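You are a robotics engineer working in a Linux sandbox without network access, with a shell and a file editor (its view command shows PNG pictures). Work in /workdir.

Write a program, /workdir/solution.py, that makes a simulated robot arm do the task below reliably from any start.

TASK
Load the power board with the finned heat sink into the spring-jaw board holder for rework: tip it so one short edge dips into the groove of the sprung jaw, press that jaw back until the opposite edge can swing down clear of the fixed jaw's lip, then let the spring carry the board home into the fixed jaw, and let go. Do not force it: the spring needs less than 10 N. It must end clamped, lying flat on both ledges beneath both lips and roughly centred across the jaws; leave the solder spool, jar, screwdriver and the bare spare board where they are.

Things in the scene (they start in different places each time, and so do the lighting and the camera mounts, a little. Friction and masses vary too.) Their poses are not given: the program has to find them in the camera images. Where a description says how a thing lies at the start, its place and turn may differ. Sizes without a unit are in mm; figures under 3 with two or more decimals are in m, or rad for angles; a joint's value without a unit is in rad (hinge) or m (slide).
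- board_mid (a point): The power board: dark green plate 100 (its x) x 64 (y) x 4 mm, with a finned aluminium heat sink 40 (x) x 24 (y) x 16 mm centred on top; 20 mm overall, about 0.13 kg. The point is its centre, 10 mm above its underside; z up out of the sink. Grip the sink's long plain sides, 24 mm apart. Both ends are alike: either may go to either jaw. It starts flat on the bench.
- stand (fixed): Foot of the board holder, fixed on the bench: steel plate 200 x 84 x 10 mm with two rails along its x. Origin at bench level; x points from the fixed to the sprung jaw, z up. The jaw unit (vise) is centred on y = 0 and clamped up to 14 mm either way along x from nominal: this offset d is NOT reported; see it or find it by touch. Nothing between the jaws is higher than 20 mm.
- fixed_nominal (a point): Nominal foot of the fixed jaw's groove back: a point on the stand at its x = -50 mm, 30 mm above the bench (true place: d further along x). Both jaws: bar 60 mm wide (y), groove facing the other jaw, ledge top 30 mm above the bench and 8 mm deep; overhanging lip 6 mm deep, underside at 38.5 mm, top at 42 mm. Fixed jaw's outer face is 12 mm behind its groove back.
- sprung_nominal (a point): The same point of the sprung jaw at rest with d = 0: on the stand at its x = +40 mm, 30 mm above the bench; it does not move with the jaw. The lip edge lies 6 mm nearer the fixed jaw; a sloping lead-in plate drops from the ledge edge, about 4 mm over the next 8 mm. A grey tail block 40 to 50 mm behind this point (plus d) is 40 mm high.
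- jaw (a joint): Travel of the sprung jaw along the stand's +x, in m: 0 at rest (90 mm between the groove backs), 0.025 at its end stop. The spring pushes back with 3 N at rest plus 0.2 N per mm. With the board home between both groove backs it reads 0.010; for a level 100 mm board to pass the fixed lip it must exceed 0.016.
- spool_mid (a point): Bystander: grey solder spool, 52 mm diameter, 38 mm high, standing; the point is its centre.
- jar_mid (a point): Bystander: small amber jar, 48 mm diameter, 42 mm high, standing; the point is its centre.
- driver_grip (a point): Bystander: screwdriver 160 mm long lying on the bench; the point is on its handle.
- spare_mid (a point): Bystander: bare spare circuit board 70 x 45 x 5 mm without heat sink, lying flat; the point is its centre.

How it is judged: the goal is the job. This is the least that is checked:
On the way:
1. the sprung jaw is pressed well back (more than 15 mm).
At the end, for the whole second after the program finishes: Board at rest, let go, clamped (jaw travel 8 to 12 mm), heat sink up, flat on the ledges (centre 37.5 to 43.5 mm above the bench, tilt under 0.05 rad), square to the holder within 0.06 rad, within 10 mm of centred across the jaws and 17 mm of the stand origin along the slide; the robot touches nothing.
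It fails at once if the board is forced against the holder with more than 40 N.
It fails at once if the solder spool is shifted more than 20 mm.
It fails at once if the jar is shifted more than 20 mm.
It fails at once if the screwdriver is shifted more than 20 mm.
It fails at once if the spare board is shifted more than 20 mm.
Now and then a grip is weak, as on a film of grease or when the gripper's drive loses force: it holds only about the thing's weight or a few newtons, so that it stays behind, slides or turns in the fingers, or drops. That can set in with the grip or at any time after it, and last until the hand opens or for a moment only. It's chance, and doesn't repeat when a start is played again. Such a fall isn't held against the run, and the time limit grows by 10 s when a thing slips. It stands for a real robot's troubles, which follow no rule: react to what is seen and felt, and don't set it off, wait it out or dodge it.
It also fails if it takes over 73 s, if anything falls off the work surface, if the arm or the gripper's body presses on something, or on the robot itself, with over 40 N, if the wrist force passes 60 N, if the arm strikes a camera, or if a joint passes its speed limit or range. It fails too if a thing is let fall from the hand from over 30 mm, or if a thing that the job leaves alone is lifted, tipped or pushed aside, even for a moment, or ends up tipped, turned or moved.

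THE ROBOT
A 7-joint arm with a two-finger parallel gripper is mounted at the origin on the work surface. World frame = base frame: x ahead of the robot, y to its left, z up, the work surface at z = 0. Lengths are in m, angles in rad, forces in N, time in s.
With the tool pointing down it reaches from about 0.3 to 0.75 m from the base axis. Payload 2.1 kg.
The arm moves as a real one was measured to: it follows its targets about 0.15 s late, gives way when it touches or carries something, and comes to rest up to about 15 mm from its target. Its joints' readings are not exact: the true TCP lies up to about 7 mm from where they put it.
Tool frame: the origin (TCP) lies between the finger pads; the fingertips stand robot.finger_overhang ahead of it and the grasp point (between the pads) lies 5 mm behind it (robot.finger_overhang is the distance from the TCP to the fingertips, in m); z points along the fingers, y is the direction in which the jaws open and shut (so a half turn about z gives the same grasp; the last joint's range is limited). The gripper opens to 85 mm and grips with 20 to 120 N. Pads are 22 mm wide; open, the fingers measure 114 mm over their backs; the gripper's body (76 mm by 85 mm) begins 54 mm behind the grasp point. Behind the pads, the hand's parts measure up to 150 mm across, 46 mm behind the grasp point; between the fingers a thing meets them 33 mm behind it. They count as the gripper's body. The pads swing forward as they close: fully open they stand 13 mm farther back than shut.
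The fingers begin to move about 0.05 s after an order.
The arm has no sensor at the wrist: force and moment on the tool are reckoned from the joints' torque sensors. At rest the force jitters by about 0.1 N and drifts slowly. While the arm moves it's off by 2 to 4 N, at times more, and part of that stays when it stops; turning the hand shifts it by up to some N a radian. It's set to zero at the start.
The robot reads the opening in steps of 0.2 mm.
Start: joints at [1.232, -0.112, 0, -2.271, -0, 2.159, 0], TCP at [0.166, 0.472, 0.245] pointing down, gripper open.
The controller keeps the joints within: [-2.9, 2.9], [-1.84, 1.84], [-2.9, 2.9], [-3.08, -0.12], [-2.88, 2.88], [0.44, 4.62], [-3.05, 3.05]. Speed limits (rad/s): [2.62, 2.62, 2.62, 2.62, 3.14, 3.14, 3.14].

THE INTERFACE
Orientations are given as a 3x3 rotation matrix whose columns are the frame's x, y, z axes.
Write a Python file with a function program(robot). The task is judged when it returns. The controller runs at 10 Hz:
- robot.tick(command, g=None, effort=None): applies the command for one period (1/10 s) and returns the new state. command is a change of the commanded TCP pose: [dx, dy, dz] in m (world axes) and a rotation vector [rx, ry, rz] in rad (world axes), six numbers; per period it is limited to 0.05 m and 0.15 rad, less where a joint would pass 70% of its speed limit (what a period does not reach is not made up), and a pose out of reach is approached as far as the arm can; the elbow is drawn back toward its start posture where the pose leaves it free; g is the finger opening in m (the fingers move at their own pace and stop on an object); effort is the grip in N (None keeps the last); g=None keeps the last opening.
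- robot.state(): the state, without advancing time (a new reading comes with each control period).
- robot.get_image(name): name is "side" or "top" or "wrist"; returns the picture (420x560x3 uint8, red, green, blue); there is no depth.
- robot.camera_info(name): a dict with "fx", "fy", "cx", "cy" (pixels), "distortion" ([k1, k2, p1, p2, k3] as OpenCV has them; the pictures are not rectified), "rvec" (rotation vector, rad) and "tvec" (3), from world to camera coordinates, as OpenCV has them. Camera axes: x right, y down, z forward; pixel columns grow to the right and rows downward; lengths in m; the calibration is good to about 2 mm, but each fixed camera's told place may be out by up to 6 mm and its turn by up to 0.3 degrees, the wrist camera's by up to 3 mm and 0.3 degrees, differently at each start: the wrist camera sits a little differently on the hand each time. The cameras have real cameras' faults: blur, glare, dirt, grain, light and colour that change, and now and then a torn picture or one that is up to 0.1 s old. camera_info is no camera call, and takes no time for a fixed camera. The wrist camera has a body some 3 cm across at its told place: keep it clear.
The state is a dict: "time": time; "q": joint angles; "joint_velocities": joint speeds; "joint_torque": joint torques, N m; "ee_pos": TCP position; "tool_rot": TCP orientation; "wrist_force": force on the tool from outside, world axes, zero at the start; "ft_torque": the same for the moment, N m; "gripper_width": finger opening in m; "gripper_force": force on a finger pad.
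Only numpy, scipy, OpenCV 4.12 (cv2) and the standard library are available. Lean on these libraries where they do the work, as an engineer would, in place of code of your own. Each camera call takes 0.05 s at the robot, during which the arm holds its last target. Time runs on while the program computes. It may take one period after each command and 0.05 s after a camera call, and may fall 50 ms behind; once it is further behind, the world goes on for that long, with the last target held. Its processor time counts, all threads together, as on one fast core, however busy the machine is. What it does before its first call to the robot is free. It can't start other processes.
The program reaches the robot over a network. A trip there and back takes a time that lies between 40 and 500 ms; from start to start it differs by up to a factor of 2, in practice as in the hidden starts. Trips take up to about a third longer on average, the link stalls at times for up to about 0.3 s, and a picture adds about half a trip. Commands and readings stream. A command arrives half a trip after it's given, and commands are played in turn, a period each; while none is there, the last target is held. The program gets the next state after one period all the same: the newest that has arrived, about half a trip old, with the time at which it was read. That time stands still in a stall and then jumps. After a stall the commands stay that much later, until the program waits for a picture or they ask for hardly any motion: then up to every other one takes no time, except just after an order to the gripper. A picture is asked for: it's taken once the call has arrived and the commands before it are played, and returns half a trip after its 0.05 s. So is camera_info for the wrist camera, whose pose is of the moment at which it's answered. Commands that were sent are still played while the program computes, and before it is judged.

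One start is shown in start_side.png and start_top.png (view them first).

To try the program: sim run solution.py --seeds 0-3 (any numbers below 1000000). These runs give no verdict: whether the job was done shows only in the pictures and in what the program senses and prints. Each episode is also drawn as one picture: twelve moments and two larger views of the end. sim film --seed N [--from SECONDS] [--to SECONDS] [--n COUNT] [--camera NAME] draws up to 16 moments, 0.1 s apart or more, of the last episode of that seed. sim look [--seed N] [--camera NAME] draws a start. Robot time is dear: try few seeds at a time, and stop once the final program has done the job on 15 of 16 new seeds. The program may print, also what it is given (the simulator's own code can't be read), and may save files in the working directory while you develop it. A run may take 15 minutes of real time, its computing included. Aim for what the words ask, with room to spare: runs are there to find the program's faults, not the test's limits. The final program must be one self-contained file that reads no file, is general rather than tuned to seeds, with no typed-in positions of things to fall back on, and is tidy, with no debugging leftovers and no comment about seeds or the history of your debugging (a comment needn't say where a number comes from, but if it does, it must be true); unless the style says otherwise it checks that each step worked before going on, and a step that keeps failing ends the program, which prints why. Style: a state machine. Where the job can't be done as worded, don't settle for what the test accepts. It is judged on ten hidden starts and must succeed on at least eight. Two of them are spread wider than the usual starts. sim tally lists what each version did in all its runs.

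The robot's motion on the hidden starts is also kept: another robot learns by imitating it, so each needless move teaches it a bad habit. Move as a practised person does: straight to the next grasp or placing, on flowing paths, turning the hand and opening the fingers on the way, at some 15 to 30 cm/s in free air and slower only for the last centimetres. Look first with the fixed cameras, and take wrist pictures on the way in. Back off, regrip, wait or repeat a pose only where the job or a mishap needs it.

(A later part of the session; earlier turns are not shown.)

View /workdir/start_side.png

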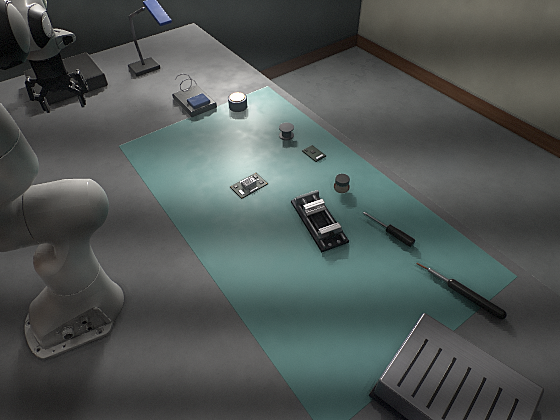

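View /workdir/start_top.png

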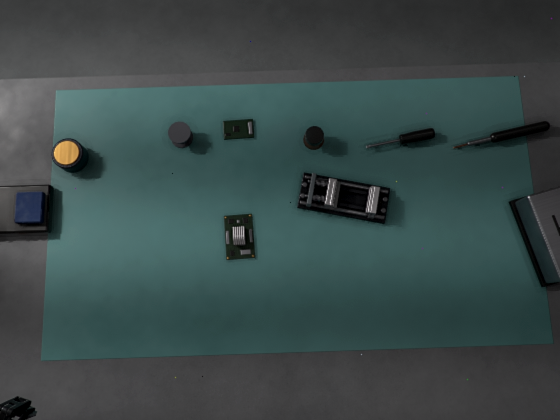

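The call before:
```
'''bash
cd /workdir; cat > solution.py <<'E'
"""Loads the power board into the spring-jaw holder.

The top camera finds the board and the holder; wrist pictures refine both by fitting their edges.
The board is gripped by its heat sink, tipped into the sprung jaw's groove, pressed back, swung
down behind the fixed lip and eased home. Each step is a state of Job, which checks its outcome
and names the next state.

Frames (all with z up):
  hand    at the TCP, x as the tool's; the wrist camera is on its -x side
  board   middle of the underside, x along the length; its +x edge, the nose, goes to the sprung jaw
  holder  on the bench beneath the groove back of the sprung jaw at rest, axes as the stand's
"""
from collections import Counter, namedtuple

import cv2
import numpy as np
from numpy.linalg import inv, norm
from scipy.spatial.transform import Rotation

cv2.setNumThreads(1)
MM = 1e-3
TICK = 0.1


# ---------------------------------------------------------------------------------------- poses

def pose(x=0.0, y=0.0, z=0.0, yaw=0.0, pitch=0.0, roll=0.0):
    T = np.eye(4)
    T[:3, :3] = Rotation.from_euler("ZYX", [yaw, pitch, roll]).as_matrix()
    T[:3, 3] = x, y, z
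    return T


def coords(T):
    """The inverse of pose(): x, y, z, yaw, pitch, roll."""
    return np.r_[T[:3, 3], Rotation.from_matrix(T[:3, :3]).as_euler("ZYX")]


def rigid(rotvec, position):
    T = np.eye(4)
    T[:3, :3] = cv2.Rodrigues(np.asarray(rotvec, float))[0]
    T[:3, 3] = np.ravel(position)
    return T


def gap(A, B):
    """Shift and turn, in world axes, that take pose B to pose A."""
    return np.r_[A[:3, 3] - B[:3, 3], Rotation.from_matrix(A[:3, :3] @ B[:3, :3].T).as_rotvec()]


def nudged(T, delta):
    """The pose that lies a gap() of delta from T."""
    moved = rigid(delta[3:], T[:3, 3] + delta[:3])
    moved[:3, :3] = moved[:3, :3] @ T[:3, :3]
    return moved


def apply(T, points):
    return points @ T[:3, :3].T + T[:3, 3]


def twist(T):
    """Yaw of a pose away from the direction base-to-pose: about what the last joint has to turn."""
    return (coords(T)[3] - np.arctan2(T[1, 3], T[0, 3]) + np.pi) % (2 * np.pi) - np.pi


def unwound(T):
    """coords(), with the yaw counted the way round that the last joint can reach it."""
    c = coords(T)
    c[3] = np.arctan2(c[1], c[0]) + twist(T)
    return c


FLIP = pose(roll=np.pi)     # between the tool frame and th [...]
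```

View /workdir/m.png

```text
seed 0: ran (17.2 s, 0.28 s of it while the program computed)
  peaks (forces smoothed over 0.04 s; joint_speed as a share of its limit): {'wrist_N': 8.12, 'joint_speed': 0.19}
  printed:
    The board is clamped in the holder.
    log 0 lag 3 locate@0.0 approach@0.0 grasp@3.8 carry@5.5 sight@7.3 dip@7.9 press@9.4 swing@11.8 ease_home@12.8 release@13.9 inspect@15.2
seed 0 drawn, picture: /workdir/pics/film_5_0.png
1 run
== log 0
appro 0.89 [168.  470.4 242.6] err [ 0.5  2.1  0.8  1.8  0.  -0. ] b [0. 0. 0. 0. 0. 0.] [ 0.1 -0.4  0.2] 85.4 0
appro 1.09 [181.7 461.9 236.6] err [ 3.6 18.   6.9 15.6  0.1 -0. ] b [0. 0. 0. 0. 0. 0.] [ 0.1 -0.2  0.1] 85.4 0
appro 1.29 [206.9 446.2 225.5] err [ 7.7 46.2 17.2 39.   2.   0. ] b [0. 0. 0. 0. 0. 0.] [-1.8 -0.3  1.3] 60.4 0
appro 1.49 [241.1 425.  210.4] err [ 9.1 68.3 24.9 51.5  4.7  0.8] b [ 0.1 -0.   0.   0.   0.   0. ] [-1.1  1.  -0.5] 46.0 0
appro 1.69 [281.9 399.7 192.5] err [ 7.5 82.  30.9 63.2  4.1  0.9] b [ 0.1 -0.   0.   0.   0.   0. ] [-2.2  0.5 -0.7] 46.0 0
appro 1.89 [327.  371.8 172.7] err [ 2.3 93.  37.  72.4 -0.4  2.6] b [ 0.1 -0.   0.   0.   0.   0. ] [-0.1  1.5  0. ] 46.0 0
appro 2.09 [373.8 342.7 152. ] err [-3.4 98.9 40.3 77.5 -4.2  3.4] b [ 0.1 -0.   0.   0.   0.   0. ] [-0.9  1.1 -1.1] 46.0 0
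appro 2.29 [420.  314.1 131.7] err [-8.4 99.4 36.9 81.2 -2.7 -3.8] b [ 0.1 -0.   0.   0.   0.   0. ] [-0.8  0.9 -0.5] 46.0 0
appro 2.49 [463.3 287.2 112.7] err [-14.5  93.3  34.8  82.1  -1.3 -15.2] b [ 0.1 -0.   0.   0.   0.   0. ] [ 0.1 -0.6 -1.9] 46.0 0
appro 2.69 [501.1 263.8  96. ] err [-17.2  85.7  33.8  72.2  -0.7  -6.6] b [ 0.1 -0.   0.   0.   0.   0. ] [-0.6 -0.8 -0.5] 46.0 0
appro 2.89 [531.1 245.2  82.8] err [-15.1  71.6  29.   58.1   3.8  -2.7] b [ 0.1 -0.   0.   0.   0.   0. ] [1.1 0.2 0. ] 46.0 0
appro 3.09 [550.8 232.9  74.1] err [-13.1  50.4  19.5  40.3   7.7  -4.8] b [ 0.1 -0.   0.   0.   0.   0. ] [ 0.4  0.1 -0.6] 46.0 0
appro 3.29 [558.  228.5  71. ] err [-8.7 23.8  9.5 18.2  8.7 -8.8] b [ 0.1 -0.   0.   0.   0.   0. ] [ 1.2 -0.6 -0.8] 46.0 0
grasp 3.92 [557.7 228.7  71. ] err [ 1.1 -0.9 -3.2 -5.2  2.2 -2.6] b [-0.2  0.2  1.   0.   0.   0.2] [ 1.6 -1.4 -0.6] 46.0 0
grasp 4.12 [556.4 229.4  62.8] err [  1.2  -2.7   5.  -11.6   1.8  -1.9] b [-0.4  0.   2.1  0.   0.   0.2] [ 1.6 -0.9 -0.2] 46.0 0
grasp 4.33 [556.1 229.6  44.7] err [  1.7  -2.   22.8 -12.    1.2   0.2] b [-0.4  0.1  2.4  0.   0.   0.3] [ 1.4 -0.9 -1.6] 46.0 0
grasp 4.53 [556.1 229.5  26.6] err [  1.    1.7  36.6 -10.2   0.    7.5] b [-0.4  0.1  2.4  0.   0.   1.3] [ 2.2 -1.4  2.1] 46.0 0
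grasp 4.72 [556.1 229.5  18.4] err [ -1.3   3.2  25.9 -10.9   0.3   9.2] b [-0.4  0.1  2.  -0.8 -0.9  2.7] [ 1.3 -0.3 -0.1] 46.0 0
grasp 4.92 [556.1 229.5  18.4] err [ -2.4   3.3   5.  -11.2  -0.2   7.8] b [-0.4  0.1  1.8 -1.5 -1.7  4.4] [ 2.3  0.5 -1. ] 46.0 0
grasp 5.12 [556.1 229.5  18.4] err [ -1.2   3.   -0.9 -10.5  -5.2   6.8] b [ 0.3 -0.1  1.8 -2.4 -2.7  7.2] [ 1.2 -1.3  0.3] 46.0 0
grasp 5.33 [556.1 229.5  18.4] err [-1.4  2.8 -1.1 -3.5 -4.1  5.7] b [ 1.  -0.6  1.9 -3.3 -2.8  8.2] [ 1.5 -0.8 -0.9] 46.0 0
grasp 5.53 [556.1 229.5  18.4] err [ 0.8 -0.6  1.2  5.  -8.4 -2.2] b [ 1.3 -0.7  2.  -3.7 -2.5  8.2] [ 2.6 -1.6 -0.1] 22.0 82
carry 5.72 [556.1 229.5  31.8] err [  1.2  -0.6 -12.4  12.1  -7.7  -3.2] b [ 0.9 -0.9  1.4 -5.2 -1.1  6.3] [ 1.3 -1.4  0.6] 22.0 83
carry 5.92 [557.6 226.1  59.5] err [  3.1   2.5 -39.9  13.8 -10.6  -4.2] b [ 0.8 -1.   1.3 -5.9 -0.6  2. ] [ 1.6 -0.9 -2.2] 22.0 82
carry 6.12 [568.4 201.1  82.8] err [ 17.8  25.5 -55.9  -9.1 -33.3 -10.7] b [ 0.8 -1.   1.4 -6.   0.1 -0.9] [ 1.6 -0.7 -4.9] 22.0 82
carry 6.33 [586.9 158.6  87.5] err [ 41.4  62.  -25.1 -52.2 -70.1  -8.2] b [ 0.8 -1.   2.2 -5.7  0.5 -1.8] [ 1.   1.4 -2.6] 22.0 82
carry 6.53 [609.5 106.4  88.5] err [ 54.7  82.8   6.2 -98.8 -91.4   1.2] b [ 0.8 -1.   2.2 -5.7  0.5 -1.8] [ 1.4 -0.  -2. ] 22.0 82
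carry 6.72 [633.   52.2  89.6] err [  59.8   87.3   12.4 -115.8 -100.4    8.1] b [ 0.8 -1.   2.2 -5.7  0.5 -1.8] [ 1.4  0.4 -2.4] 22.0 82
carry 6.92 [654.    3.9  90.6] err [  63.3   82.1   10.5 -113.5  -97.3   10.2] b [ 0.8 -1.   2.2 -5.7  0.5 -1.8] [ 0.2  1.  -3.4] 22.0 82
carry 7.12 [669.  -30.8  91.3] err [ 50.8  61.2  10.6 -90.8 -78.3   7.4] b [ 0.8 -1.   2.2 -5.7  0.5 -1.7] [ 0.1  0.8 -1.2] 22.0 82
carry 7.33 [674.8 -44.1  91.6] err [ 27.6  33.1   6.1 -55.4 -48.5   1.4] b [ 0.8 -1.   2.2 -5.7  0.5 -1.7] [-0.2 -0.3 -4. ] 22.0 82
dip 7.96 [ 33.1  60.8 258.1] [ 36.2  -0.4  58.5 -24.8 252.1  -6.9] b [-0.6 -0.   2.9] [-1.2  6.1 -0.7] F [-0.3  0.2 -0.2] 22.0 82
dip 8.16 [ 19.4  60.6 258.7] [ 36.1  -0.4  58.5 -24.7 252.3  -6.8] b [-0.8  1.1  3.6] [-0.5  6.7  0.2] F [ 0.1 -0.2 -0.1] 22.0 82
dip 8.36 [  0.9  59.  259.4] [ 34.8  -0.3  58.5 -23.2 255.3  -7.1] b [-0.8  1.1  3.6] [-0.4  6.7  0.5] F [-0.2 -0.1  0.1] 22.0 82
dip 8.56 [-12.8  50.5 259.9] [ 18.8   1.1  59.  -19.3 264.6   2.1] b [-1.4  1.1  3.6] [-0.4  6.7  1. ] F [0.8 1.6 0.3] 22.0 82
dip 8.75 [-15.   39.5 260. ] [ -2.6   0.2  58.7 -15.  265.2   7.1] b [-1.4  1.1  3.6] [-0.4  6.7  2.6] F [ 0.7  0.1 -0.7] 22.0 82
dip 8.96 [-14.2  31.3 260. ] [-16.9   1.3  49.7  -9.9 264.5   8.5] b [-1.4  1.1  3.6] [-0.6  6.7  3.7] F [-2.5  0.6  0.3] 22.0 82
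dip 9.16 [ -9.5  30.  260. ] [-17.8   2.8  39.1  -4.4 264.8   8.3] b [-1.4  1.1  3.6] [-0.6  6.4  3.7] F [0.2 0.4 0.6] 22.0 82
dip 9.36 [ -4.8  30.  260. ] [-16.5   3.5  29.8   1.3 264.7   9.3] b [-1.3  1.1  3.6] [-0.6  6.1  3.7] F [ 0.8 -0.7 -0.8] 22.0 82
press 9.55 [ -2.  30. 250.] [-10.8   3.2  29.2   7.4 260.1   8.1] b [-0.2  0.7  3.6] [-0.6  6.1  3.7] F [-2.6  1.5  1. ] 22.0 82
press 9.76 [  2.2  30.  234.8] [ -4.9   1.7  30.8  12.2 254.6   4. ] b [-0.1  0.7  3.6] [-0.6  6.1  3.7] F [-2.7  0.2  1.1] 22.0 82
press 9.96 [  7.4  30.  222.4] [  0.3   2.3  30.7  17.5 249.6   4. ] b [-0.1  0.7  3.6] [-0.6  6.1  3.7] F [-5.1 -0.3  3. ] 22.0 82
press 10.16 [ 13.6  30.  207.6] [  1.1   2.2  30.7  14.8 241.6   6.5] b [-0.1  0.7  3.6] [-0.6  5.1  3.6] F [-4.3  1.   3.6] 22.0 83
press 10.35 [ 18.8  30.  195.2] [  5.9   2.2  30.8  13.8 230.4   7.3] b [0.4 0.7 3.6] [-0.6  3.6  3.6] F [-6.7  0.5  2.3] 22.0 82
press 10.56 [ 21.  30. 190.] [ 12.6   2.2  30.8  11.3 215.1   7. ] b [0.9 0.7 3.6] [-0.6  1.8  3.6] F [-6.9  0.9  2.5] 22.0 82
press 10.76 [ 21.  30. 190.] [ 17.5   2.2  30.8   8.4 202.1   7. ] b [1.3 0.7 3.6] [-0.6  0.2  3.6] F [-8.3  1.5  3.1] 22.0 82
press 11.39 [ 19.9  30.  190.1] [ 18.4   0.2  30.9   4.2 194.8   7.4] b [1.9 0.1 3.6] [-0.6 -0.8  3.6] F [-8.7  1.7  1.6] 22.0 82
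press 11.59 [ 20.8  30.  190. ] [ 18.4   0.2  30.9   4.2 194.8   7.4] b [ 2.2 -0.3  3.6] [-0.6 -1.   3.6] F [-8.5  1.7  1.7] 22.0 82
press 11.79 [ 21.  30. 190.] [ 18.8   0.3  30.9   4.6 194.4   7.3] b [ 2.3 -0.4  3.6] [-0.6 -1.   3.6] F [-8.3  0.2  0.6] 22.0 82
swing 11.99 [ 21.  30. 173.] [ 19.9   0.3  30.9   5.7 192.9   6.3] b [ 2.5 -0.4  3.6] [-0.6 -1.   3.6] F [-8.1 -1.   0.4] 22.0 82
swing 12.19 [ 21.1  29.9 133.7] [ 20.1   0.2  30.9   5.7 192.6   6.1] b [ 2.6 -0.4  3.6] [-0.6 -1.   3.6] F [-8.5 -0.6 -0.1] 22.0 82
swing 12.39 [21.1 30.  90. ] [ 21.6   0.1  30.5  -1.7 176.3   7.3] b [ 2.7 -0.4  3.6] [-0.6 -1.   3.6] F [-8.8  3.   5.5] 22.0 83
swing 12.59 [21.  30.  59.6] [ 21.8   0.1  30.4  -3.2 133.9   9.9] b [ 2.6 -0.4  3.6] [-0.6 -2.   3.6] F [-6.5  2.6  5.9] 22.0 83
swing 12.79 [21. 30. 55.] [21.7  0.2 30.4 -3.1 86.9 11.5] b [ 2.6 -0.4  3.6] [-0.6 -2.   3.6] F [-5.8  1.6  5.6] 22.0 83
ease_ 12.99 [19.3 30.  46.4] [21.6  0.3 30.4 -3.6 56.8 11.5] b [ 2.5 -0.4  3.6] [-0.6 -2.   3.6] F [-8.   1.4  6.2] 22.0 83
ease_ 13.19 [15.5 30.  27.5] [21.6  0.3 30.4 -3.9 53.1 10.6] b [ 2.5 -0.4  3.6] [-0.6 -2.   3.6] F [-7.2  0.9  5.8] 22.0 83
ease_ 13.39 [11.7 29.8  7.9] [20.5  0.3 30.4 -4.3 47.9  9.8] b [ 2.5 -0.4  3.6] [-0.6 -2.   3.6] F [-6.6  2.5  6.3] 22.0 83
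ease_ 13.59 [10. 29. -5.] [15.5  0.4 30.4 -4.2 29.  11.2] b [ 2.5 -0.4  3.6] [-0.6 -2.   3.6] F [-5.6  1.2  5.8] 22.0 83
ease_ 13.79 [10.  28.1 -9.3] [11.4  0.3 30.7 -3.5  8.9 11.3] b [ 2.5 -0.4  3.6] [-0.6 -2.   3.6] F [-1.6  1.7  5.7] 22.0 83
relea 13.99 [ 10.  28. -10.] [11.3  0.1 31.3 -5.1 -1.7  9.4] b [ 2.5 -0.4  3.6] [-0.6 -2.   3.6] F [-0.5  3.4  7.7] 22.0 83
relea 14.19 [ 10.  28. -10.] [11.3  0.1 31.2 -5.2 -2.   9.1] b [ 2.5 -0.4  3.6] [-0.6 -2.   3.6] F [0.6 3.6 8.2] 22.0 84
relea 14.38 [ 10.   31.3 -10. ] [11.1  1.  29.6 -2.1 -4.6  8.1] b [ 2.3 -0.4  2.9] [-2.3 -2.9  3.6] F [-0.5  0.8  3.3] 45.6 0
relea 14.59 [ 10.   51.6 -10. ] [11.4  0.5 29.6 -1.4 -5.9  5.7] b [ 2.  -0.6  2.7] [-3.2 -3.   3.6] F [-0.9  0.7  3. ] 46.0 0
relea 14.79 [16.4 77.6 -5.6] [11.5 -0.3 31.4 -1.6 -6.9  3.1] b [ 2.  -0.6  2.7] [-3.3 -3.   3.6] F [-0.6  0.2  1.4] 46.0 0
relea 14.99 [28.4 92.1  2.5] [ 13.   -5.5  52.1  -1.7 -12.6 -13.7] b [ 2.  -0.6  2.9] [-3.1 -3.   3.6] F [-0.7  1.   2.8] 46.0 0
relea 15.19 [34.8 93.6  6.9] [ 19.   -3.   83.7   7.3 -14.4 -12.8] b [ 2.  -0.6  3. ] [-1.7 -2.9  3.6] F [-0.3 -0.2  4.5] 46.0 0
  locate BOARD_ON_MAT v 0 d [ -0.8   1.9  -0.  -78.    0.    0. ] [0. 0.] 0.99
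  locate BOARD_ON_MAT v 0 d [ -1.7   1.   -0.  -61.3   0.   -0. ] [0. 0.] 0.38
  locate HOLDER v 0 d [ 14.2  -5.2   0.  -49.7   0.   -0. ] [ 3.7 -0. ] 0.96
  locate HOLDER v 0 d [ -1.7  -5.2   0.  -49.5  -0.   -0. ] [ 4. -0.] 0.96
  locate HOLDER v 0 d [ -7.7   2.9   0.  -46.3   0.    0. ] [-13.6   0. ] 0.71
  locate HOLDER v 0 d [ 15.5   1.    0.  -46.8   0.    0. ] [25.6  0. ] 0.81
  approach BOARD_ON_MAT v 12 d [-0.5  2.1 -2.6  8.4  0.7 -1. ] [0. 0.] 0.85 inhand [ -1.    3.4 -70.4  13.1  -2.    2.3]
  sight BOARD v 5 d [ 0.8  2.4  1.4 -2.1 -5.5 -0.2] [0. 0.] 0.91 inhand [ -0.1   2.4 -20.9  -2.1   2.9  -0.2]
  sight BOARD v 5 d [ 0.8  2.4  1.5 -2.2 -1.6 -0.1] [0. 0.] 0.91 inhand [ -0.2   2.4 -20.8  -2.2   6.7  -0.1]
  sight HOLDER v 5 d [-6.1 -1.4  0.5 14.5  0.3  0.2] [4.6 0. ] 0.8
  press BOARD v 1 d [-0.4 -0.1 -1.5 -2.7 40.3 -0.3] [0. 0.] 0.71 inhand [ -0.5   2.2 -22.2  -5.   47.   -0.4]
  press BOARD v 1 d [-0.  -0.1 -0.3 -0.9  0.1 -0.1] [0. 0.] 0.62 inhand [ -0.2   2.3 -21.1  -3.1   6.9  -0.2]
  press HOLDER v 1 d [ 1.2  1.8 -0.3  1.2 -0.   0.1] [ 4.6 21. ] 0.76
  inspect HOLDER v 6 d [ -1.9  -1.6  -0.  -11.7  -0.2  -0.8] [4.9 9.8] 0.8
  inspect HOLDER v 6 d [ -1.9  -1.6  -0.1 -11.7  -0.3  -0.7] [ 4.9 10.1] 0.8
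  inspect HOLDER v 6 d [ -1.9  -1.6  -0.3 -11.6  -0.3  -0.6] [ 4.8 10.3] 0.81
  inspect BOARD v 6 d [-0.9 -0.7  3.   2.9 29.1  0.1] [0. 0.] 1.0 inhand [-32.7  -1.8 -84.1 -23.4  42.3   2.7]
```

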